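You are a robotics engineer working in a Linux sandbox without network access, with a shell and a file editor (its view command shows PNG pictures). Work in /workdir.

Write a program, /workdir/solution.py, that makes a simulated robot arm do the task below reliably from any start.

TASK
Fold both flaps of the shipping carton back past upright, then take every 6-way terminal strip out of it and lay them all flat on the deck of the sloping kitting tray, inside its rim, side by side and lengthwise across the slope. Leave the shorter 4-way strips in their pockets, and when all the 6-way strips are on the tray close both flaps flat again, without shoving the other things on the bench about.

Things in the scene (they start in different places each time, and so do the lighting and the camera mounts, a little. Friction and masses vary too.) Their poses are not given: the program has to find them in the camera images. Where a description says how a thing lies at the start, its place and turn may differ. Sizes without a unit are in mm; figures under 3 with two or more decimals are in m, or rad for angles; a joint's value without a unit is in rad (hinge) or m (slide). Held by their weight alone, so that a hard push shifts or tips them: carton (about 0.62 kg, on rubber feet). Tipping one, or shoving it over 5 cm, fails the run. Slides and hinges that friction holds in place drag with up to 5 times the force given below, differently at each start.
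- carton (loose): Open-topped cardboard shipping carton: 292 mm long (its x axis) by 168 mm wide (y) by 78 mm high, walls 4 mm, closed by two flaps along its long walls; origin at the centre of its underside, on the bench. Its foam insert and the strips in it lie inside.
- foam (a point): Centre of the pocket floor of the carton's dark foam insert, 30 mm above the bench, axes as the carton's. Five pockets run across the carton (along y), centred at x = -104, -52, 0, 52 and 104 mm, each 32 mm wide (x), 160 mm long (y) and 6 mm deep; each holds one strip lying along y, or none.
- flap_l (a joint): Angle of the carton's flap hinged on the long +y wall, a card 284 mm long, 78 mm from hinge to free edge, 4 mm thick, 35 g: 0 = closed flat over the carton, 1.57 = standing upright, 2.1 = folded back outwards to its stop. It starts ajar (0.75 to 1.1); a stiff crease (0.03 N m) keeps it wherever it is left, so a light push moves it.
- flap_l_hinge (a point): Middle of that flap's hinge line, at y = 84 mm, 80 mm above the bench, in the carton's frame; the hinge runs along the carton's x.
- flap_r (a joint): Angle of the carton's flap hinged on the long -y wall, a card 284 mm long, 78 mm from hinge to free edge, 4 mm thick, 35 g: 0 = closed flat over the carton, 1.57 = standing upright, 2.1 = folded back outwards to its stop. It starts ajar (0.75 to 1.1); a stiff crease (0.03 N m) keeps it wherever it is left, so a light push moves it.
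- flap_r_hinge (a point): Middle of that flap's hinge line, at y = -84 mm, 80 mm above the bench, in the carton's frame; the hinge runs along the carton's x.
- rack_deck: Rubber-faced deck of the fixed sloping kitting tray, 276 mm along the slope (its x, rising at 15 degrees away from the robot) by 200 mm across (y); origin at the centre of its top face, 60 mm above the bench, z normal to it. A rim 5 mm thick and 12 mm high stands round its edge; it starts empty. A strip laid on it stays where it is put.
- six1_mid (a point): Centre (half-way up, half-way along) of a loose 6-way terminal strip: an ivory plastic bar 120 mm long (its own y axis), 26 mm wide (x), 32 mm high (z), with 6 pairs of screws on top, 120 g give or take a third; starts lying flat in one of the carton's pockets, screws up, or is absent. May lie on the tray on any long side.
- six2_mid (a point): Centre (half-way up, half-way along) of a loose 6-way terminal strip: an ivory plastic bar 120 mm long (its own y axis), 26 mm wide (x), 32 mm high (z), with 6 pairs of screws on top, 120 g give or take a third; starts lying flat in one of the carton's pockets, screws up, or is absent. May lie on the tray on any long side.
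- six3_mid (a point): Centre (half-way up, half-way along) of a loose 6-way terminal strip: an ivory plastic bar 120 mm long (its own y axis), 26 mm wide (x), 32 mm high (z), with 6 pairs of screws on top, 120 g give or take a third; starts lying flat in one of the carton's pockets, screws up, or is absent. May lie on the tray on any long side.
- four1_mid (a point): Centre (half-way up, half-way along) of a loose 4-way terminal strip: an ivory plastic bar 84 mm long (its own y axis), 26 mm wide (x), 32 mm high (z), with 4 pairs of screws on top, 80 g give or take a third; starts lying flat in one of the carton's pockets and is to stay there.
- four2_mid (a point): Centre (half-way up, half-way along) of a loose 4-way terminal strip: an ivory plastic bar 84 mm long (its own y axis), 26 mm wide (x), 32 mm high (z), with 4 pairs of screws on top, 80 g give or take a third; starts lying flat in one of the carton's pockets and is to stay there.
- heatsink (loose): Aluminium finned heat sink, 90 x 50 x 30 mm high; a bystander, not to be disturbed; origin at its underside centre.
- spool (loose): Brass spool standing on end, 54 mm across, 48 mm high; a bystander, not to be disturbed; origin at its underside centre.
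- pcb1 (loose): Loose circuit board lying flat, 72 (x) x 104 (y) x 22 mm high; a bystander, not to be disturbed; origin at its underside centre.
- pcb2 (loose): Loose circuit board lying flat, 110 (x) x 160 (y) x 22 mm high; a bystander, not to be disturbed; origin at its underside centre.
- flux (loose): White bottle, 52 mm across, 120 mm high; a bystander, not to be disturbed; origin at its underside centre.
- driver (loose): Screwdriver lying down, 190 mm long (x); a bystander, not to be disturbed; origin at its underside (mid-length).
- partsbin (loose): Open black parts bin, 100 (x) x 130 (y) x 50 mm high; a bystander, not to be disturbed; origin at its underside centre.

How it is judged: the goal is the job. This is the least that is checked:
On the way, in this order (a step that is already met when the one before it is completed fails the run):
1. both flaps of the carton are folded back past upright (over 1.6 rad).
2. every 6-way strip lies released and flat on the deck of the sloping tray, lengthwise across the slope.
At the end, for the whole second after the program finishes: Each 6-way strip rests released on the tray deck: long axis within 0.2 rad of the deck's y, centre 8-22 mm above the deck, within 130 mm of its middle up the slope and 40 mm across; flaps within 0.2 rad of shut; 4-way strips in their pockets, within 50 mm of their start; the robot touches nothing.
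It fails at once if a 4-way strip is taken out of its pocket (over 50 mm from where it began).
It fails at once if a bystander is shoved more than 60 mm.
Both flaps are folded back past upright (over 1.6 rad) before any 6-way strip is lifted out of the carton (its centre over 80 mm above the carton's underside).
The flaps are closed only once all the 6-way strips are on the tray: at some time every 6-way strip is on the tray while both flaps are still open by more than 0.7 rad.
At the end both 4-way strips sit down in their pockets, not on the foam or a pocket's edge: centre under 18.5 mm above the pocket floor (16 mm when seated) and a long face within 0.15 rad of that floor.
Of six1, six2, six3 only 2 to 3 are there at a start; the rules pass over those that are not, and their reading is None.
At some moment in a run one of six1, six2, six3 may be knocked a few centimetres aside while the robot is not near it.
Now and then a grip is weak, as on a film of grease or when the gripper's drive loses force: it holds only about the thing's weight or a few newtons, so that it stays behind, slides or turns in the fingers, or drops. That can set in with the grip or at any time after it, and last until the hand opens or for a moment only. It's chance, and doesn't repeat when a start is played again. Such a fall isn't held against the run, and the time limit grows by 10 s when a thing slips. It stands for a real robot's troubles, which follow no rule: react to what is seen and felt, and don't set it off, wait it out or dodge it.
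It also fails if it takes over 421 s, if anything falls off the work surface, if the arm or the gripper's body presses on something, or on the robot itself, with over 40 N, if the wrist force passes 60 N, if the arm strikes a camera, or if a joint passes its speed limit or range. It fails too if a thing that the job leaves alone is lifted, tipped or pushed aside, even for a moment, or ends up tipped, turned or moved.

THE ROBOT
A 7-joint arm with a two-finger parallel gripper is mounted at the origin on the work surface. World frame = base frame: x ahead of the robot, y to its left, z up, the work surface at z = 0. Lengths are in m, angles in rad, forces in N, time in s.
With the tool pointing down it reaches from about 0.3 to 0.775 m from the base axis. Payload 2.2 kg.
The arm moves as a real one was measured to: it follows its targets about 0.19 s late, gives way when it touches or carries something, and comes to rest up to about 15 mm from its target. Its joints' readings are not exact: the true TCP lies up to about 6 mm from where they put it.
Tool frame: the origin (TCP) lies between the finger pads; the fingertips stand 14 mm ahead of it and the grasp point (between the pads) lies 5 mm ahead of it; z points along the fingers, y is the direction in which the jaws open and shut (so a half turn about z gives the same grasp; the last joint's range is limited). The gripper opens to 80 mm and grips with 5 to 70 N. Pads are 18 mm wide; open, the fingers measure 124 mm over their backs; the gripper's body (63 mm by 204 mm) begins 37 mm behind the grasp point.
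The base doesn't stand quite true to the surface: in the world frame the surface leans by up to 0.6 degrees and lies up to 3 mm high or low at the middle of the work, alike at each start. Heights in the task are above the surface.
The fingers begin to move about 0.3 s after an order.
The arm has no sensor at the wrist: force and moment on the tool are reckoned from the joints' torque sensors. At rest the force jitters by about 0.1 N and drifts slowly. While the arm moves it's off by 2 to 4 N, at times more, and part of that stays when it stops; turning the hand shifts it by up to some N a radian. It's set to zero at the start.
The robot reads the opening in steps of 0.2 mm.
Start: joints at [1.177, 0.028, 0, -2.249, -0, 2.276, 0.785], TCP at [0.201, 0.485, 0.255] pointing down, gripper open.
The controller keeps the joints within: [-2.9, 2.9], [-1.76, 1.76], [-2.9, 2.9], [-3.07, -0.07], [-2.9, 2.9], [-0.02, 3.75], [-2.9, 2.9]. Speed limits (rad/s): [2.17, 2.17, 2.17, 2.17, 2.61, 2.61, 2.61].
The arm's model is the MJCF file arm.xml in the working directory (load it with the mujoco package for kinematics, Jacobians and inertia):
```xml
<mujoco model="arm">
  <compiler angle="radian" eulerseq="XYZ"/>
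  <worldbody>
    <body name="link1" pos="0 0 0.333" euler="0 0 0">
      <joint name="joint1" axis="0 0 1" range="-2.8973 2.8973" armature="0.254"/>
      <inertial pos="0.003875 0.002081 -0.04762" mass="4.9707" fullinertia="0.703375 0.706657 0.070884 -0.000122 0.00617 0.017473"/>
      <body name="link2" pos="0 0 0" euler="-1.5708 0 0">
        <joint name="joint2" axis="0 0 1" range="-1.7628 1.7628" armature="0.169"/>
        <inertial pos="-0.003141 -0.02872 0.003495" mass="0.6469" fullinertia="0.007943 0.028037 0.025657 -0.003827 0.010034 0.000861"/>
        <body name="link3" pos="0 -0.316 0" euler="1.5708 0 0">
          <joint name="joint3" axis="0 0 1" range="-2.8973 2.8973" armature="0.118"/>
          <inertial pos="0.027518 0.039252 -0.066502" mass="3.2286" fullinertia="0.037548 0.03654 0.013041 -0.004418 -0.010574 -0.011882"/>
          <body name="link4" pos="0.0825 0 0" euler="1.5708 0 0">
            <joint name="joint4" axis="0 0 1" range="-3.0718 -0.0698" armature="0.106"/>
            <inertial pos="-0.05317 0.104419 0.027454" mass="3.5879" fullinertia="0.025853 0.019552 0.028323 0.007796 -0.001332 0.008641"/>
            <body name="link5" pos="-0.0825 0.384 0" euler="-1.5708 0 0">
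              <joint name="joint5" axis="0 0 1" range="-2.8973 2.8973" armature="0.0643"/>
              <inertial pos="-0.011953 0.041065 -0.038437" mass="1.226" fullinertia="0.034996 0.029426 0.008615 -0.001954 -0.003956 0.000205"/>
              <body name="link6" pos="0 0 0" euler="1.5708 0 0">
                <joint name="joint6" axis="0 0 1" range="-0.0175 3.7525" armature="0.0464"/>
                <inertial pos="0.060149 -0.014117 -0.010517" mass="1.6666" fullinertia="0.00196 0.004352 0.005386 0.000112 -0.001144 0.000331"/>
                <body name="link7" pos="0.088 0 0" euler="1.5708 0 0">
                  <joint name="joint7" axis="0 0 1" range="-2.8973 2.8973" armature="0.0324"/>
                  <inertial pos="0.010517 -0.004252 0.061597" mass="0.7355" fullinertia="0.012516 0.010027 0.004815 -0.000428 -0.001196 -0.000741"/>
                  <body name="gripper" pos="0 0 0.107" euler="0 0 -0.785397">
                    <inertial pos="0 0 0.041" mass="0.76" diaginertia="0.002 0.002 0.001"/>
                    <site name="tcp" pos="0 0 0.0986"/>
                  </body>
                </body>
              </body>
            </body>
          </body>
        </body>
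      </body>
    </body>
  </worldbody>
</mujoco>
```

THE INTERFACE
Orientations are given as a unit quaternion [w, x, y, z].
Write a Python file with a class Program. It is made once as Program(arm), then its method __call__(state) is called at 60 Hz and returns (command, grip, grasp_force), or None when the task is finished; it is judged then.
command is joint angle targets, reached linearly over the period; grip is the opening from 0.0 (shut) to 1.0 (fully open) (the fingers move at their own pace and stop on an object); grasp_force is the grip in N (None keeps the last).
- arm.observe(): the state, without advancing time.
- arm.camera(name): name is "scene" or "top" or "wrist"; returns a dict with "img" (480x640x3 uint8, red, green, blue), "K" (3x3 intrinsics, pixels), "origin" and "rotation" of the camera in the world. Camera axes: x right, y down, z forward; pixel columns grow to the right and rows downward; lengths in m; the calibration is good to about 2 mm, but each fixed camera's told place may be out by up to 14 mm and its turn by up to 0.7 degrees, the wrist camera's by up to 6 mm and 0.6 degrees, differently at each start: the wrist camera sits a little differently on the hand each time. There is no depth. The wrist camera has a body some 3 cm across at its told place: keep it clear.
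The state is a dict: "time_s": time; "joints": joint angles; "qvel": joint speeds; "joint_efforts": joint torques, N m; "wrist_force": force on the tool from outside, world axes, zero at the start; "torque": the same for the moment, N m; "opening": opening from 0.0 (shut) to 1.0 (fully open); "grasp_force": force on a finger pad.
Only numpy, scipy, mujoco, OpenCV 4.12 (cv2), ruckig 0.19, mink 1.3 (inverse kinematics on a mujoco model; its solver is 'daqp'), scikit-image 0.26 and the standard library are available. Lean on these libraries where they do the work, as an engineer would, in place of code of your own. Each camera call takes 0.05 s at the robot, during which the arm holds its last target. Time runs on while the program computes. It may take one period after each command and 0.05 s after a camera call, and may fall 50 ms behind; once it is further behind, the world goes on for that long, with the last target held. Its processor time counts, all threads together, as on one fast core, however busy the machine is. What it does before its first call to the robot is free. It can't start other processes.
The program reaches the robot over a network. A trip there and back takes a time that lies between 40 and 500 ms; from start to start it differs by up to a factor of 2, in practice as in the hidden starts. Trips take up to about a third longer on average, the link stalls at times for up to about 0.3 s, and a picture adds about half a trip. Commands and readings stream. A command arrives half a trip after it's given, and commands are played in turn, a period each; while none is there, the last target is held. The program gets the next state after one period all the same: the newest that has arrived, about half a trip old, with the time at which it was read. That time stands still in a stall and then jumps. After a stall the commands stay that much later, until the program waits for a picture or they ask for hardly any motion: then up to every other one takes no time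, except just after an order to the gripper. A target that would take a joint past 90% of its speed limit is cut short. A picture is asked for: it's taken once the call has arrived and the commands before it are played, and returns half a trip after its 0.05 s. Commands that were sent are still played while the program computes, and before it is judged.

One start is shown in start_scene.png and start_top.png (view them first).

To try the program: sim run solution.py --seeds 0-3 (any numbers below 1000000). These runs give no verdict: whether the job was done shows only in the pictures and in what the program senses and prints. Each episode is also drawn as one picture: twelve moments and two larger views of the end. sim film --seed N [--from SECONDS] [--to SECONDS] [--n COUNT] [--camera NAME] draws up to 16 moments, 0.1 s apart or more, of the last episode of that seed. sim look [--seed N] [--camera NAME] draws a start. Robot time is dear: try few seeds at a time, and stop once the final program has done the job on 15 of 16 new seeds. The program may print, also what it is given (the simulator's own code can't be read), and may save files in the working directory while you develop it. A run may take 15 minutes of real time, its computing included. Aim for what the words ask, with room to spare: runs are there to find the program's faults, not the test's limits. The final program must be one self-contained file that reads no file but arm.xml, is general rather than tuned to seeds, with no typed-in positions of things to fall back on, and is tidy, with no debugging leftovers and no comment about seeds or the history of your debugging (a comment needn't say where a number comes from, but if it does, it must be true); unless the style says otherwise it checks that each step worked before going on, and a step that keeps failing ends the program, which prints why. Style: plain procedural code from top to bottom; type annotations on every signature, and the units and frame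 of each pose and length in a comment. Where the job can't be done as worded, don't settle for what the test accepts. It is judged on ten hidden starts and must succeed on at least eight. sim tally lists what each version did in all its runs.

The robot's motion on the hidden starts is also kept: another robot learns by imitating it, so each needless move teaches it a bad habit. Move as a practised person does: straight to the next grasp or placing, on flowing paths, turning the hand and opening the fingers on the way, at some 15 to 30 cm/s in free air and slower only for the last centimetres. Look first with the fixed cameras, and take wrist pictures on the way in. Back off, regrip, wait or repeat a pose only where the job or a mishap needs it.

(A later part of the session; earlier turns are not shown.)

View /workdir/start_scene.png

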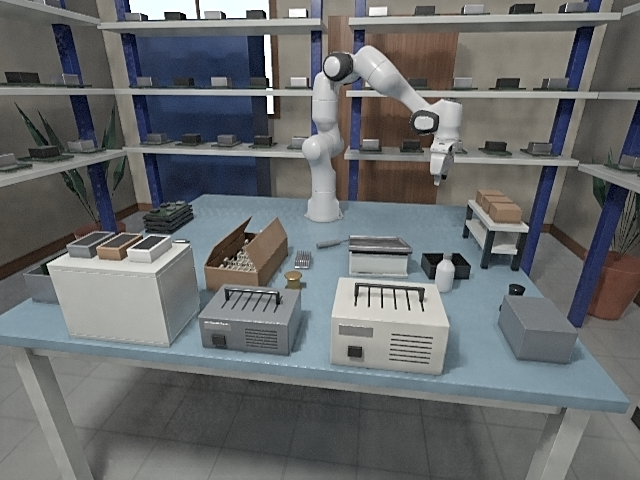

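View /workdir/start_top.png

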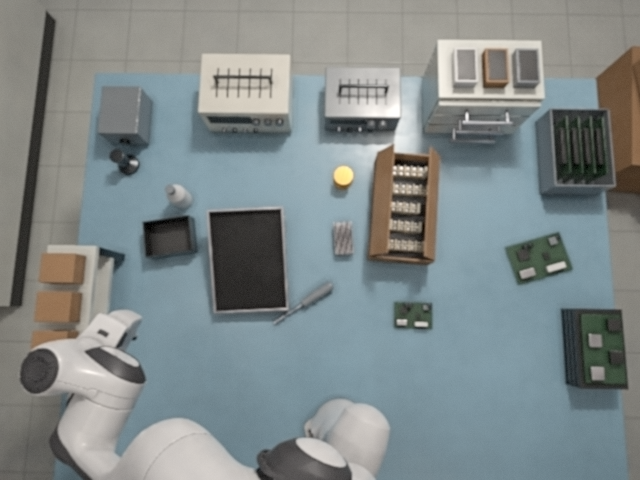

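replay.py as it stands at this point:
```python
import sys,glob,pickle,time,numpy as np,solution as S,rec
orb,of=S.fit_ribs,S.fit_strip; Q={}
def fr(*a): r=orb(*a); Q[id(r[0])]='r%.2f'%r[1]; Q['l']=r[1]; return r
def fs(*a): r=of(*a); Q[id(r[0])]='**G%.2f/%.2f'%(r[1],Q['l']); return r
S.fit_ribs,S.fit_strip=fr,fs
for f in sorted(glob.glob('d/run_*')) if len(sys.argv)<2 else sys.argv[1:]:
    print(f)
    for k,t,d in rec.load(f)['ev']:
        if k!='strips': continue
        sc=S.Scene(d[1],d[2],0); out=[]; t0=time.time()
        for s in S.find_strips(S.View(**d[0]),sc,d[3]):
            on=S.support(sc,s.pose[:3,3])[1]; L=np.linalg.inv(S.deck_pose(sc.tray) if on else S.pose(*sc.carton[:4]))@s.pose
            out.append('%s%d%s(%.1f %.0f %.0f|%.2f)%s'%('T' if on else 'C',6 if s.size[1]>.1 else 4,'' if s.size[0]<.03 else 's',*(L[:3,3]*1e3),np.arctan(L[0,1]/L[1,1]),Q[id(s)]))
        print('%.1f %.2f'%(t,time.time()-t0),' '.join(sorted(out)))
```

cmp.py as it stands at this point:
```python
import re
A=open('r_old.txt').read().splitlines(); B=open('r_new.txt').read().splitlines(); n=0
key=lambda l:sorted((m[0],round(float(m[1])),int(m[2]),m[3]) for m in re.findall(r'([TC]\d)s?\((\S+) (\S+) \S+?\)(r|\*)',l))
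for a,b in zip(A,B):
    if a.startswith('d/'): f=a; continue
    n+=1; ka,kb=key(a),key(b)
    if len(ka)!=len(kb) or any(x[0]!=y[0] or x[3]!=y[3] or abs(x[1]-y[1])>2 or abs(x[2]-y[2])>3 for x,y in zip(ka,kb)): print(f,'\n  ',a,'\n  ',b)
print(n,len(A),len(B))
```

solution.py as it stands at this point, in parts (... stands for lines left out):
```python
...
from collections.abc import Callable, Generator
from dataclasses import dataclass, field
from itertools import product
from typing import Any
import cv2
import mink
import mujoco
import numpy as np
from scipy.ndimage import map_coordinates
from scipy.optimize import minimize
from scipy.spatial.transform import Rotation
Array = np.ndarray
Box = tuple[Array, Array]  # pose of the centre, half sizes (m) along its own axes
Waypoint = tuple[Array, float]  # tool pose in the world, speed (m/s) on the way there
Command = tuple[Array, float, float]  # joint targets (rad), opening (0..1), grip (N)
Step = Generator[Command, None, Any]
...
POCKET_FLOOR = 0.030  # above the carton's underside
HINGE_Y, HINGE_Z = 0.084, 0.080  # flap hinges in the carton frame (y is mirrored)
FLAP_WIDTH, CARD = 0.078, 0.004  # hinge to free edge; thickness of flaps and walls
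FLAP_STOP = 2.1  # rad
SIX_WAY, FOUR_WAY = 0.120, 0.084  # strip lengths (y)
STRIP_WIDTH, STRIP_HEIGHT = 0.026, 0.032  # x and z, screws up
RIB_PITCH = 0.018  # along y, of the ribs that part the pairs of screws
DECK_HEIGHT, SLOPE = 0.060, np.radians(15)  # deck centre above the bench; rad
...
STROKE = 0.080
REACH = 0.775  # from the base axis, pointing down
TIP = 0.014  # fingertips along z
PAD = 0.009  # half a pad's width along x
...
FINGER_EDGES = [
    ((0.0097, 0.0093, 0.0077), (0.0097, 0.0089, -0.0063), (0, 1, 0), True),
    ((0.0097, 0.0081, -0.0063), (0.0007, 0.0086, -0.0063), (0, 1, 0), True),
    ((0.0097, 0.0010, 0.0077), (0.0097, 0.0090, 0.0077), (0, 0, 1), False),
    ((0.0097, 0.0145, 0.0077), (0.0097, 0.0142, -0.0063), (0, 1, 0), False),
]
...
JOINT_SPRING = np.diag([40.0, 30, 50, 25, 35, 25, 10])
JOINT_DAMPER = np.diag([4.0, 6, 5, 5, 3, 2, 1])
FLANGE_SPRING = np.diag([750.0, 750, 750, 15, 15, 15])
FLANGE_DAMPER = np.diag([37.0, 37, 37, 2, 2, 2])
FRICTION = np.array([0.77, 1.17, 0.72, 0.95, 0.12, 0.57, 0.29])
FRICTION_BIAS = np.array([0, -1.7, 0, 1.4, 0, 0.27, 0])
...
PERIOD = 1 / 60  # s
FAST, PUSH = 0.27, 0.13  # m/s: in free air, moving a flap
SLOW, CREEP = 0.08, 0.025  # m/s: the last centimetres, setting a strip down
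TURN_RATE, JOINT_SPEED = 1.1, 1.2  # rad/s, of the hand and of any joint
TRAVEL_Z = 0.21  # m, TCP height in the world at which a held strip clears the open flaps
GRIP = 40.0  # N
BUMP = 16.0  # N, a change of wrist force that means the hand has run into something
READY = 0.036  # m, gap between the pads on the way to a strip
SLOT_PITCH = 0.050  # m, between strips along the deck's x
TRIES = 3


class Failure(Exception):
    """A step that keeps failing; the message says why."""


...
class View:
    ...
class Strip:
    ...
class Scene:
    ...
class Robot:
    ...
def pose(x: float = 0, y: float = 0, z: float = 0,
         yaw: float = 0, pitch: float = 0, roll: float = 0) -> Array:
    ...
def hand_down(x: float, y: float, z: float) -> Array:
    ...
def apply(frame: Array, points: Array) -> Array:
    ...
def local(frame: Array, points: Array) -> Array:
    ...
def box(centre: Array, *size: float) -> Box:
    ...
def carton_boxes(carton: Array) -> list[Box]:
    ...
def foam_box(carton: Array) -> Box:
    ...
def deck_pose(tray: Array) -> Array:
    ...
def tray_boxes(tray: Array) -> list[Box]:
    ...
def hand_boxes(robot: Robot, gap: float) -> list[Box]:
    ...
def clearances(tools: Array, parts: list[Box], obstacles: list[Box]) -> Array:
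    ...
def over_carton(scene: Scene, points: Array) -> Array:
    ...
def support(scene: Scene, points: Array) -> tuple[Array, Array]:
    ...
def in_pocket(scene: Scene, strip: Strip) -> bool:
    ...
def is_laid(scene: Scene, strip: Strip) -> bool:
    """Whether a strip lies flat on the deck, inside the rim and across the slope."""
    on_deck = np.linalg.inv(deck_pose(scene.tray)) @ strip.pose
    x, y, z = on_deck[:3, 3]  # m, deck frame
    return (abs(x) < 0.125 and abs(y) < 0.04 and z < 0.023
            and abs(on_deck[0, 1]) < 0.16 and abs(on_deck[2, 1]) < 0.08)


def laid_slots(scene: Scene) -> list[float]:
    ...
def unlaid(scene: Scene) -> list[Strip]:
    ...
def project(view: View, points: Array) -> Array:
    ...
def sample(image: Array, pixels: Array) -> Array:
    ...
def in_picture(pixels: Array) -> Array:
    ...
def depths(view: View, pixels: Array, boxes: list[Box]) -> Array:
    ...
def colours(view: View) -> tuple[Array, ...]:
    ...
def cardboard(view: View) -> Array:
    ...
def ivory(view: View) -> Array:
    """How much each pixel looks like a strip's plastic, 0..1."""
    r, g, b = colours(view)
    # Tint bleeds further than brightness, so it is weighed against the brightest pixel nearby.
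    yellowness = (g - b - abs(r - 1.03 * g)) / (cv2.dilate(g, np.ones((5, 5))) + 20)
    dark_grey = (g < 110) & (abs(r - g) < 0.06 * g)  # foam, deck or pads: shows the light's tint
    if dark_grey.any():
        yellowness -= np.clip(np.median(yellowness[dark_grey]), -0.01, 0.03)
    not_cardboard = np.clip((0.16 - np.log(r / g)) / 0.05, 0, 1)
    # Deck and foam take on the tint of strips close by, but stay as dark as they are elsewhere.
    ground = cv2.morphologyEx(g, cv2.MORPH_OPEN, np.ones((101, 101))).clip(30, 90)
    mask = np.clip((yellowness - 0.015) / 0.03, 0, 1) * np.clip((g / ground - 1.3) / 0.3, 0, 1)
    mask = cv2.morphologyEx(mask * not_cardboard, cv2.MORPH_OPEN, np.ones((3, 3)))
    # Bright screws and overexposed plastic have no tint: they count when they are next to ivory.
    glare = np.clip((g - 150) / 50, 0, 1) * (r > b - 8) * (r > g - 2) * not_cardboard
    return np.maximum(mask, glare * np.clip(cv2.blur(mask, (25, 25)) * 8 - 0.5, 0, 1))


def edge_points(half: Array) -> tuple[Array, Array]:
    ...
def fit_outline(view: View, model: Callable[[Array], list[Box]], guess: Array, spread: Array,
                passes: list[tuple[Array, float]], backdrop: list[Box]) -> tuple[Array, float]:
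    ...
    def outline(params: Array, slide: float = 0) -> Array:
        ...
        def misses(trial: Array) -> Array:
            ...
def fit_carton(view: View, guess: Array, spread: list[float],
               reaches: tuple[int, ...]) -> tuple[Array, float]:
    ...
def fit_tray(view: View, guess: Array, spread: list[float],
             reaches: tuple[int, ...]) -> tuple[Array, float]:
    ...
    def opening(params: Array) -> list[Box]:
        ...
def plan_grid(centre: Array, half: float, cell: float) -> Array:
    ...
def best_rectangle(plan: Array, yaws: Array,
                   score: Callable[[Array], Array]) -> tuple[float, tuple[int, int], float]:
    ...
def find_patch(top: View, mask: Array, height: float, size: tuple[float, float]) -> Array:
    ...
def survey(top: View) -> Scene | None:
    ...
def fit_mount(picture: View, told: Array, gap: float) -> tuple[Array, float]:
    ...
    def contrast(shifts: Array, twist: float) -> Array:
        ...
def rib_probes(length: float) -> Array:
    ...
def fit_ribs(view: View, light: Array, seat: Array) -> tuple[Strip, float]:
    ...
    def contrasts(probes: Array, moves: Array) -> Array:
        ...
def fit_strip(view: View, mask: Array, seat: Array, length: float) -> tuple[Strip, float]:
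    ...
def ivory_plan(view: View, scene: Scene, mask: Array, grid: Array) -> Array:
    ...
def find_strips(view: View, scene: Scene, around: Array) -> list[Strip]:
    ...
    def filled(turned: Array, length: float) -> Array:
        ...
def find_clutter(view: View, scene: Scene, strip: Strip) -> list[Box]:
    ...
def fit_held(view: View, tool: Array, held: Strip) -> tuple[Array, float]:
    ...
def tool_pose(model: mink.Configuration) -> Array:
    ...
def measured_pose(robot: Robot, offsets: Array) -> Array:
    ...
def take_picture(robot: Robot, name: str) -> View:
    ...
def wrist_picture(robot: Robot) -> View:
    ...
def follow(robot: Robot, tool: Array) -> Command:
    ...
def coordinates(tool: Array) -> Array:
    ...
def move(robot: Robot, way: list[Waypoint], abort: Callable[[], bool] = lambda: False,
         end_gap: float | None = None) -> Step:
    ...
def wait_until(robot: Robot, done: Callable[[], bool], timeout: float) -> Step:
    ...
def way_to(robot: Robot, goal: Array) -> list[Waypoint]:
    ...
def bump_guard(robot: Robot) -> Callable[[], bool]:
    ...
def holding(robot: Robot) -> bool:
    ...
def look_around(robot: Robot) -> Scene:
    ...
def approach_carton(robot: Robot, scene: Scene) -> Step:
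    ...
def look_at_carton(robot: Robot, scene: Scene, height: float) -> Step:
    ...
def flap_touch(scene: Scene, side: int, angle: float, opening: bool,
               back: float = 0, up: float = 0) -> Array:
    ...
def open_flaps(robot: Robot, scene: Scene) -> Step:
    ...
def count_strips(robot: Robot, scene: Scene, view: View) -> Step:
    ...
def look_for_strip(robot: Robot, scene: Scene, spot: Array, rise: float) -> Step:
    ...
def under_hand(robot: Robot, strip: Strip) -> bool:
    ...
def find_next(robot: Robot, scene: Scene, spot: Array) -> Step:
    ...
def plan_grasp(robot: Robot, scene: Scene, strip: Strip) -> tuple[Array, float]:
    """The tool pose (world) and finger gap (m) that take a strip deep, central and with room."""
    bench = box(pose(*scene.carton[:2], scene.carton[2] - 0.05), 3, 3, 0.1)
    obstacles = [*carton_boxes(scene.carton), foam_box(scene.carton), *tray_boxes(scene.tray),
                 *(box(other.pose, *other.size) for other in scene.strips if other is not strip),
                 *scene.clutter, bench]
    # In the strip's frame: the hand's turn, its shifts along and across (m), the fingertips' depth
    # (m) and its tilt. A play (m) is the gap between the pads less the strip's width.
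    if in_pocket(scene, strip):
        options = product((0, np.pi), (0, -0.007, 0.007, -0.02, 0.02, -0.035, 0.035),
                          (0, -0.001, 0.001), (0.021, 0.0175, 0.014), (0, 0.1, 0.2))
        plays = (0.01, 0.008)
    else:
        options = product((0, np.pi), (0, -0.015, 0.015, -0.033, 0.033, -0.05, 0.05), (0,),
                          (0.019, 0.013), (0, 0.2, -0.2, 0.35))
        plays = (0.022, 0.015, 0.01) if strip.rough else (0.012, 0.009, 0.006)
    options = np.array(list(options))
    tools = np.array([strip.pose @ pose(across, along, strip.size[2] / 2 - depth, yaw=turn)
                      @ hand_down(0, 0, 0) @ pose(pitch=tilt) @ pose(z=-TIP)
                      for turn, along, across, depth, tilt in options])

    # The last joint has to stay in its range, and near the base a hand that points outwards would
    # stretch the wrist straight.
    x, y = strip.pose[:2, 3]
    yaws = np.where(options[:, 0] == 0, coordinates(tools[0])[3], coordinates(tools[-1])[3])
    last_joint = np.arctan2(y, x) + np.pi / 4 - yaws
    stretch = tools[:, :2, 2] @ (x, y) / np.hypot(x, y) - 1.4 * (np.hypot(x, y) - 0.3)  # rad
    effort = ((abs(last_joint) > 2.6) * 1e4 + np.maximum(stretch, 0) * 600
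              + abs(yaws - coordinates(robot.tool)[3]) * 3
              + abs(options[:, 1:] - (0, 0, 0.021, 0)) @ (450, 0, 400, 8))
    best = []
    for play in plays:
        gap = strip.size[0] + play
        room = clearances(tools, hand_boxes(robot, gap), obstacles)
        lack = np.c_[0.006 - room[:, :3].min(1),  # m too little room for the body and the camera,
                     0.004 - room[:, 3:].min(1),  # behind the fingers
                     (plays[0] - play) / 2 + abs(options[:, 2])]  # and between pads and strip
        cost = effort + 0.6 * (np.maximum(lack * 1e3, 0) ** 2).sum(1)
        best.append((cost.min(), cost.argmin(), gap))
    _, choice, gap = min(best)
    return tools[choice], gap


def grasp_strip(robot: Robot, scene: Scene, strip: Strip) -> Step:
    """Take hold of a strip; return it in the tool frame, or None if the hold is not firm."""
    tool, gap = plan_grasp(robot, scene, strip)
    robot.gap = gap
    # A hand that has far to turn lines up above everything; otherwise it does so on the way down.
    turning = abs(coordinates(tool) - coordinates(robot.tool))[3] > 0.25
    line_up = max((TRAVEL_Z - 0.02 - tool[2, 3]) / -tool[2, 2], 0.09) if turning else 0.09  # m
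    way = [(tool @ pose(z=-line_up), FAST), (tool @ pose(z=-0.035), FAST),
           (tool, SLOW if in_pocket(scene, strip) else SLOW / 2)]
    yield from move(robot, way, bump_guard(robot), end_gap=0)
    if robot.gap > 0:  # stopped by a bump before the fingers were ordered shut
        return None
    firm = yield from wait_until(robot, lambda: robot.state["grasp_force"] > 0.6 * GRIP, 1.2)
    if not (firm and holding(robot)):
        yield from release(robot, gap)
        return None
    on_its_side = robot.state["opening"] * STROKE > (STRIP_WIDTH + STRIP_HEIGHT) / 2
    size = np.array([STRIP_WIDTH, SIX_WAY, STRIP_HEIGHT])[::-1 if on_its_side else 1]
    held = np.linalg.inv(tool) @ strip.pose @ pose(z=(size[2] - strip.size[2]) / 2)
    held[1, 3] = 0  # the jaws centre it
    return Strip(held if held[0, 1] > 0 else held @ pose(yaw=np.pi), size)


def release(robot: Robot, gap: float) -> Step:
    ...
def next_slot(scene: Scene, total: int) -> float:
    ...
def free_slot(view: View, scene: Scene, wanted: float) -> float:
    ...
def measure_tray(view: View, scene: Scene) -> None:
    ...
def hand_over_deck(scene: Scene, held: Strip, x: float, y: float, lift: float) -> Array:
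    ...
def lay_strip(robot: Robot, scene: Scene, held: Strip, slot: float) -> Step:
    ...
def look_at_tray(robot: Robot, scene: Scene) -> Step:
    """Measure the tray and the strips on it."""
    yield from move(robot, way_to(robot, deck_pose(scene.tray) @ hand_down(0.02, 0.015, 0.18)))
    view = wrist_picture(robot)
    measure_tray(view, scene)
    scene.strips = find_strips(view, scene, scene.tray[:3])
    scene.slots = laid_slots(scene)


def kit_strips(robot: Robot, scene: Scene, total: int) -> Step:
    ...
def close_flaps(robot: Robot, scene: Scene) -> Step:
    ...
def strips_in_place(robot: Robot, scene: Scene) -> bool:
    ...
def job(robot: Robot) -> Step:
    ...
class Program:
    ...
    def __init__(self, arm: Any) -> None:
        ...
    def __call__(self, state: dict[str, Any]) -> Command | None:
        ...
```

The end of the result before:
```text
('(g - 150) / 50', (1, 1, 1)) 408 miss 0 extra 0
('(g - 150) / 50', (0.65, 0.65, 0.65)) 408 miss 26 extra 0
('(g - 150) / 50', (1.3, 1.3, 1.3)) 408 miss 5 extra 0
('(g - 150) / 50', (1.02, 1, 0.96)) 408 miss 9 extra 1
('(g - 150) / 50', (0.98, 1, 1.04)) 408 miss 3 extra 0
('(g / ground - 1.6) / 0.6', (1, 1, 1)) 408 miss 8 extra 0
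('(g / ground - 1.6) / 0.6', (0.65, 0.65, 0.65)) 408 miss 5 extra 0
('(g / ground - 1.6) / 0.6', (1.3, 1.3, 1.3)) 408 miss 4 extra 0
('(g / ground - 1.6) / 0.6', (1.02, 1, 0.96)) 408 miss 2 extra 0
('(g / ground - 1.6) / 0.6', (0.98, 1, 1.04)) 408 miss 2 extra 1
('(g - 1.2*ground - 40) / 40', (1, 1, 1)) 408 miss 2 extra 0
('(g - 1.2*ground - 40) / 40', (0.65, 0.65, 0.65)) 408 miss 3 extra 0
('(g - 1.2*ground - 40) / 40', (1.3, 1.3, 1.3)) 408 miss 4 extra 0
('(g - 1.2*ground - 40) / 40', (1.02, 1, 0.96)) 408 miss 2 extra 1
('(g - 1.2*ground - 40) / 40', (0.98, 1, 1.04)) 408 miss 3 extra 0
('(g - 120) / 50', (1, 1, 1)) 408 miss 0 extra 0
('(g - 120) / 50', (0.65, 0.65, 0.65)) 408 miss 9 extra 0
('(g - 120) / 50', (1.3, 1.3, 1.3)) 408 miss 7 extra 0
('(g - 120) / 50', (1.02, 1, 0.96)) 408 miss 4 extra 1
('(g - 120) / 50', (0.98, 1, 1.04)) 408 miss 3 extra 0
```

```bash
cd /workdir && export OMP_NUM_THREADS=1; python replay.py > r_old.txt; python - <<'E'
s=open('solution.py').read()
a='''    glare = np.clip((g - 150) / 50, 0, 1) * (r > b - 8) * (r > g - 2) * not_cardboard
'''
assert a in s
s=s.replace(a,'''    glare = np.clip((g - 1.2 * ground) / 40 - 1, 0, 1) * (r > b - 8) * (r > g - 2) * not_cardboard
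''')
open('solution.py','w').write(s)
E
python replay.py > r_new.txt; python cmp.py; sed -n '/^def ivory(/,/^def edge/p' solution.py
```

```text
d/run_0b5988.pkl 
   33.7 0.11 C4(-51.2 -4 46|-0.02)r0.98 C4(48.8 -11 46|-0.11)r0.66 C6(-102.6 -2 46|-0.00)r0.98 
   33.7 0.10 C4(-51.4 -5 46|-0.02)r0.98 C4(53.2 -11 46|-0.02)r0.76 C6(-102.6 -2 46|-0.00)r0.98
d/run_0b5988.pkl 
   44.3 0.12 T6s(-100.3 -48 12|0.20)**G0.65/0.49 T6s(-13.5 -2 12|0.05)**G0.81/0.54 
   44.3 0.12 T6s(-12.6 -2 11|0.06)**G0.80/0.54 T6s(-97.4 -33 12|0.19)**G1.00/0.49
d/run_18b24f.pkl 
   68.3 0.18 T6(38.5 8 15|0.30)**G0.42/0.68 T6s(12.1 -20 12|0.02)**G0.97/0.47 
   68.3 0.19 T6(38.5 8 15|0.30)**G0.44/0.68 T6s(11.9 -29 12|0.02)**G0.78/0.47
d/run_3cef28.pkl 
   30.2 0.09 C4(-103.7 -2 46|-0.01)r0.87 C4(104.9 7 46|-0.03)r0.66 C6(-51.1 -5 46|0.02)r0.96 
   30.2 0.12 C4(-103.4 -2 46|-0.00)r0.88 C6(-51.3 -5 46|0.02)r0.95
d/run_5b142f.pkl 
   46.6 0.06 T6(45.8 -6 16|0.06)**G0.83/0.74 
   46.6 0.08 T6(45.4 -11 15|0.05)**G0.84/0.74
d/run_61b709.pkl 
   18.0 0.07 C6(-46.0 -247 13|1.38)**G0.80/0.43 
   18.0 0.07 C6(-46.6 -243 16|1.37)**G0.95/0.43
d/run_61b709.pkl 
   45.8 0.53 C6(-98.9 -7 46|-0.02)r0.69 T6s(-42.1 37 12|-0.02)**G0.40/0.22 
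   45.8 0.51 C4(55.9 -0 46|0.02)r0.85 C6(-98.9 -7 46|-0.02)r0.69 T6s(-42.1 37 12|-0.02)**G0.40/0.22
d/run_61b709.pkl 
   47.9 0.20 C4(54.4 -2 46|-0.02)r0.81 C6s(-115.6 -11 43|0.01)**G0.40/0.29 
   47.9 0.17 C4(54.7 -1 46|0.00)r0.83 C6(-110.0 -9 46|0.16)**G0.40/0.26
197 218 218
def ivory(view: View) -> Array:
    """How much each pixel looks like a strip's plastic, 0..1."""
    r, g, b = colours(view)
    # Tint bleeds further than brightness, so it is weighed against the brightest pixel nearby.
    yellowness = (g - b - abs(r - 1.03 * g)) / (cv2.dilate(g, np.ones((5, 5))) + 20)
    dark_grey = (g < 110) & (abs(r - g) < 0.06 * g)  # foam, deck or pads: shows the light's tint
    if dark_grey.any():
        yellowness -= np.clip(np.median(yellowness[dark_grey]), -0.01, 0.03)
    not_cardboard = np.clip((0.16 - np.log(r / g)) / 0.05, 0, 1)
    # Deck and foam take on the tint of strips close by, but stay as dark as they are elsewhere.
    ground = cv2.morphologyEx(g, cv2.MORPH_OPEN, np.ones((101, 101))).clip(30, 90)
    mask = np.clip((yellowness - 0.015) / 0.03, 0, 1) * np.clip((g / ground - 1.3) / 0.3, 0, 1)
    mask = cv2.morphologyEx(mask * not_cardboard, cv2.MORPH_OPEN, np.ones((3, 3)))
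    # Bright screws and overexposed plastic have no tint: they count when they are next to ivory.
    glare = np.clip((g - 1.2 * ground) / 40 - 1, 0, 1) * (r > b - 8) * (r > g - 2) * not_cardboard
    return np.maximum(mask, glare * np.clip(cv2.blur(mask, (25, 25)) * 8 - 0.5, 0, 1))


def edge_points(half: Array) -> tuple[Array, Array]:
```

```bash
cd /workdir && md5sum solution.py; sim run solution.py --seeds 104-107 | grep -v drawn
cat > ends.py <<'E'
import sys,glob,cv2,numpy as np,os
L=[]
for s in range(int(sys.argv[1]),int(sys.argv[2])+1):
    im=cv2.imread(max(glob.glob(f'pics/film_*_{s}.png'),key=os.path.getmtime))
    a=np.hstack([cv2.resize(im[:225,:300],(600,450))[:, :],im[675:]]); cv2.putText(a,str(s),(1210,440),0,1,(0,0,255),2); L.append(a)
cv2.imwrite('m.png',np.vstack(L))
E
python ends.py 104 107
```

View /workdir/m.png

```text
f34f132d53ca1ff3643bf6a1c41d6652  solution.py
seed 104: ran (55.62 s, 1.27 s of it while the program computed)
  peaks (forces smoothed over 0.04 s; joint_speed as a share of its limit): {'wrist_N': 6.61, 'joint_speed': 0.39}
  printed:
    the strip slipped out of the fingers; going back for it
    done: 3 strips are on the tray and the carton is closed
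seed 105: ran (47.43 s, 1.24 s of it while the program computed)
  peaks (forces smoothed over 0.04 s; joint_speed as a share of its limit): {'wrist_N': 3.75, 'joint_speed': 0.5}
  printed:
    done: 3 strips are on the tray and the carton is closed
seed 106: ran (52.32 s, 1.19 s of it while the program computed)
  peaks (forces smoothed over 0.04 s; joint_speed as a share of its limit): {'wrist_N': 8.95, 'joint_speed': 0.39}
  printed:
    a strip has moved on the tray; going back to look
    done: 3 strips are on the tray and the carton is closed
seed 107: ran (37.02 s, 0.82 s of it while the program computed)
  peaks (forces smoothed over 0.04 s; joint_speed as a share of its limit): {'wrist_N': 7.72, 'joint_speed': 0.46}
  printed:
    done: 2 strips are on the tray and the carton is closed
4 run
```

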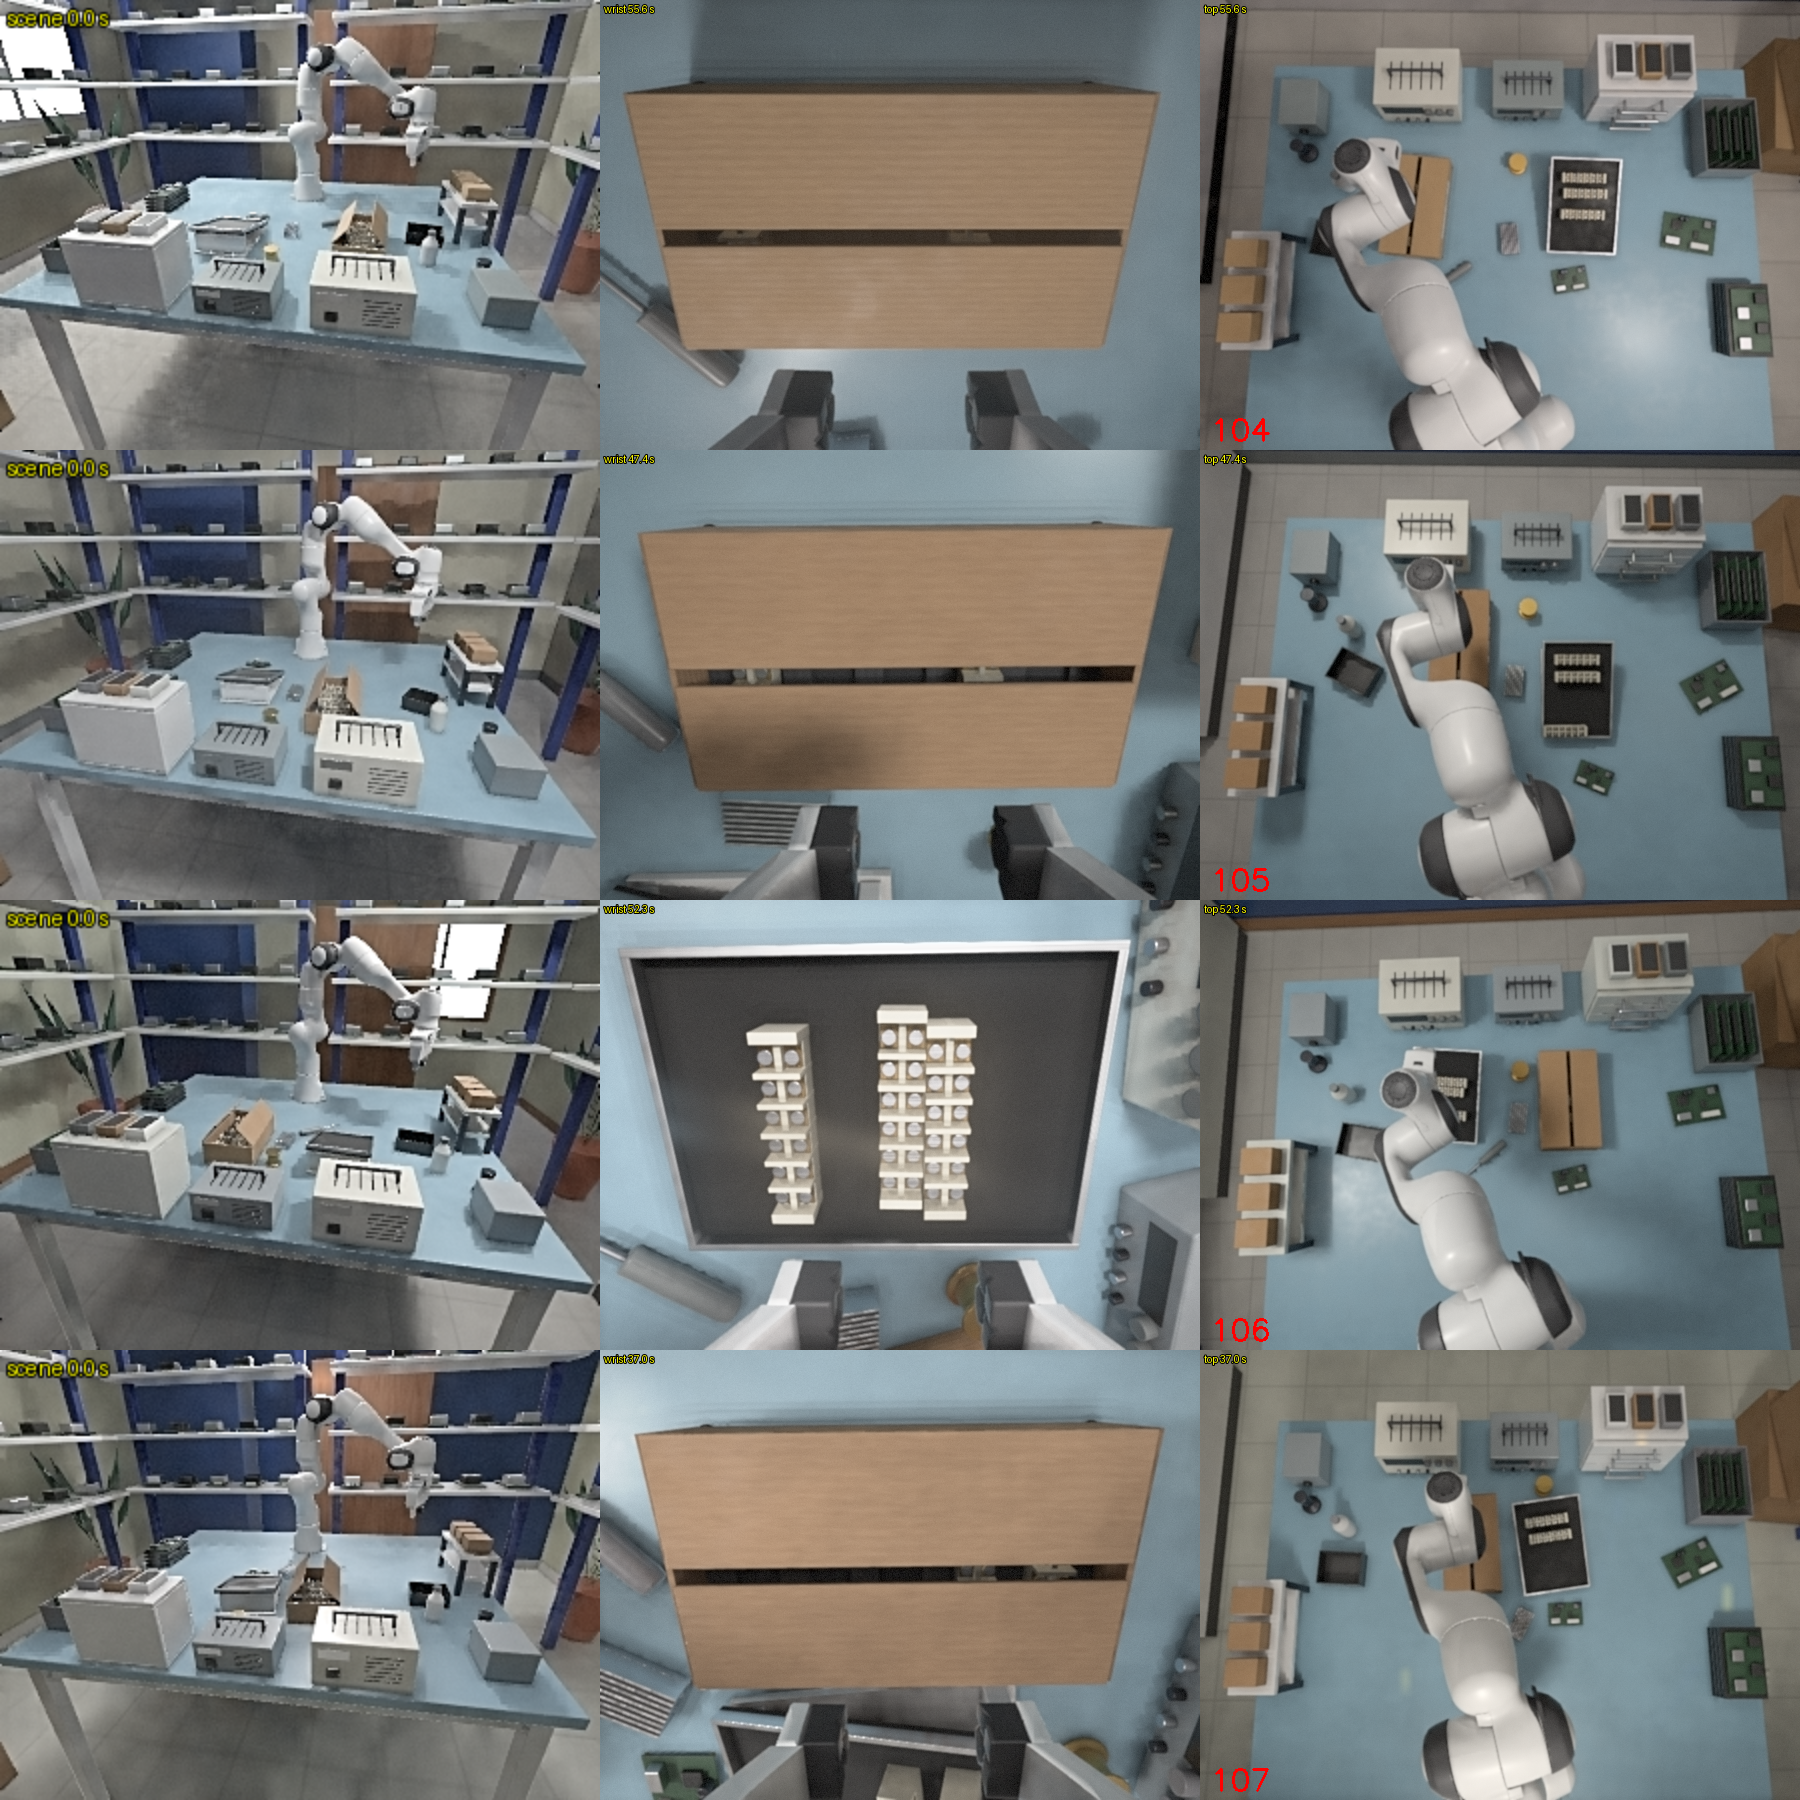

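```bash
cd /workdir && sim film --seed 105 --from 16 --to 40 --n 16 --camera top
```

```text
picture: /workdir/pics/part_2_105.png
```

View /workdir/pics/part_2_105.png

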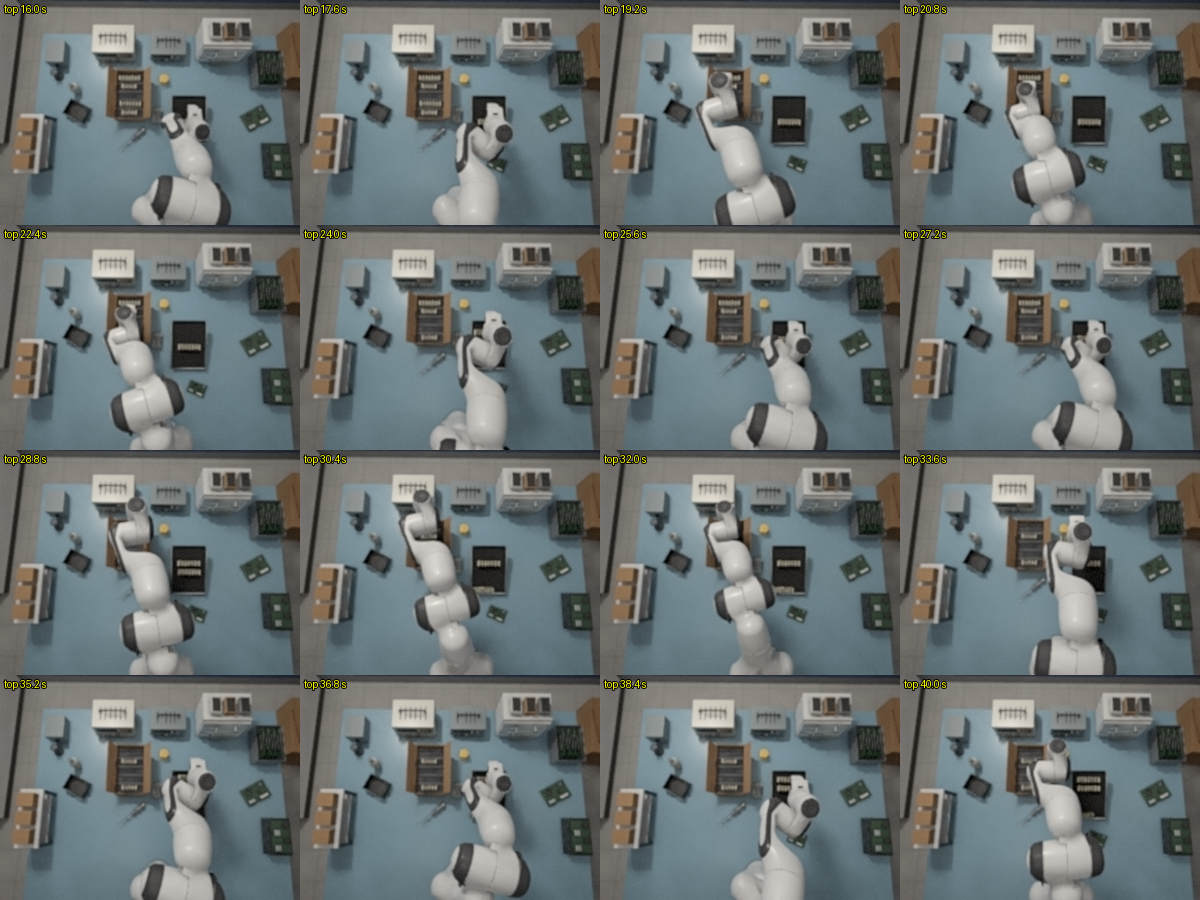

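```bash
cd /workdir && cp solution.py v52.py && python - <<'E'
s=open('solution.py').read()
def rep(a,b):
    global s
    assert s.count(a)==1,a
    s=s.replace(a,b)
rep('''SLOT_PITCH = 0.050  # m, between strips along the deck's x
''','''SLOT_PITCH = 0.050  # m, between the strips' centres along the deck's x
ROW_GAP = 0.085  # m, likewise: strips further apart are not side by side
''')
rep('''    """Whether a strip lies flat on the deck, inside the rim and across the slope."""
''','''    """Whether a strip lies flat on the deck, inside the rim, across the slope and in the row."""
''')
rep('''            and abs(on_deck[0, 1]) < 0.16 and abs(on_deck[2, 1]) < 0.08)
''','''            and abs(on_deck[0, 1]) < 0.16 and abs(on_deck[2, 1]) < 0.08
            and min((abs(x - slot) for slot in scene.slots), default=0) < ROW_GAP)
''')
rep('''    """Measure the tray and the strips on it."""''','''    """Measure the tray and the strips on it; the longest run of them is the row."""''')
rep('''    scene.strips = find_strips(view, scene, scene.tray[:3])
    scene.slots = laid_slots(scene)
''','''    scene.strips, scene.slots = find_strips(view, scene, scene.tray[:3]), []
    slots = np.sort(laid_slots(scene))[::-1]  # m, deck x, from the top down
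    scene.slots = list(max(np.split(slots, np.flatnonzero(-np.diff(slots) > ROW_GAP) + 1), key=len))
''')
rep('''    # In the strip's frame: the hand's turn, its shifts along and across (m), the fingertips' depth
    # (m) and its tilt. A play (m) is the gap between the pads less the strip's width.
''','''    # In the strip's frame: the hand's turn, its shifts along and across (m), the fingertips' depth
    # (m), and its tilts along and across. A play (m) is the pads' gap less the strip's width.
''')
rep("(0.021, 0.0175, 0.014), (0, 0.1, 0.2))","(0.021, 0.0175, 0.014), (0, 0.1, 0.2), (0,))")
rep("(0.019, 0.013), (0, 0.2, -0.2, 0.35))","(0.019, 0.013), (0, 0.2, -0.2, 0.35), (0, 0.17, -0.17))")
rep('''@ pose(pitch=tilt) @ pose(z=-TIP)
                      for turn, along, across, depth, tilt in options])''','''@ pose(pitch=pitch, roll=roll) @ pose(z=-TIP)
                      for turn, along, across, depth, pitch, roll in options])''')
rep("(0, 0, 0.021, 0)) @ (450, 0, 400, 8))","(0, 0, 0.021, 0, 0)) @ (450, 0, 400, 8, 150))")
rep('''    held[1, 3] = 0  # the jaws centre it
''','''    held = held @ pose(pitch=-np.arctan(held[1, 2] / held[1, 0]))  # the jaws square it up
    held[1, 3] = 0  # and centre it
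''')
open('solution.py','w').write(s)
E
cat solution.py hook.py > dev.py; sim run dev.py --seeds 105 > o.txt; grep -vE "wait| tray \[| carton \[" o.txt
```

```text
seed 105: ran (62.03 s, 1.71 s of it while the program computed)
  peaks (forces smoothed over 0.04 s; joint_speed as a share of its limit): {'wrist_N': 8.62, 'joint_speed': 0.66}
  printed:
    rec 94ef0c
    8.8 C4(-104 2 46|0.01 0.00) C4(52 8 46|0.00 0.00) C6(-0 3 46|0.00 0.00) C6(-53 -4 46|0.01 0.00) C6(103 6 46|-0.01 0.00)
       grasp tip [ 0.  0. -5.] axis [-0.  0. -1.] gap 0.036
    11.6   WEAK 3.109266757965088
    12.4   move ok=False dF 4.5
    the strip slipped out of the fingers; going back for it
    13.5 C4(-104 2 46|0.01 0.00) C4(52 8 46|0.00 0.00) C6(-2 3 46|0.01 0.00) C6(-53 -4 46|0.01 0.00) C6(103 6 46|-0.01 0.00)
       grasp tip [ 0.  -0.  -1.5] axis [ 0. -0. -1.] gap 0.036
       held turn 0.00
       slot -0.010 wanted -0.010
    18.5   WEAK 10.654315799474716
    23.5 C4(-104 2 46|0.01 0.00) C4(53 8 46|0.00 0.00) C6(-52 -4 46|0.01 0.00) C6(104 6 46|-0.01 0.00)
       grasp tip [-0.  0. -5.] axis [-0.  0. -1.] gap 0.036
       held turn 0.15
       slot 0.040 wanted 0.040
    33.6 C4(53 4 46|0.01 0.00) C6(105 1 46|-0.01 0.00)
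       grasp tip [1. 0. 2.] axis [-0.  0. -1.] gap 0.034
       held turn 0.15
       slot 0.090 wanted 0.090
    42.4 T6(-115 33 15|-0.03 0.00) T6(39 1 15|0.00 0.00) T6(87 5 15|-0.00 0.00)
    43.9 T6(-113 32 15|-0.03 0.00)
       grasp tip [-0.  0.  3.] axis [-0.    -0.343 -0.939] gap 0.038
       held turn 0.00
       slot -0.011 wanted -0.011
    52.5 T6(-11 1 15|-0.00 0.00) T6(39 1 15|-0.00 0.00) T6(87 5 15|-0.00 -0.00)
    done: 3 strips are on the tray and the carton is closed
    offsets [ 0.017 -0.002  0.019]
seed 105 drawn, picture: /workdir/pics/film_56_105.png
1 run
```

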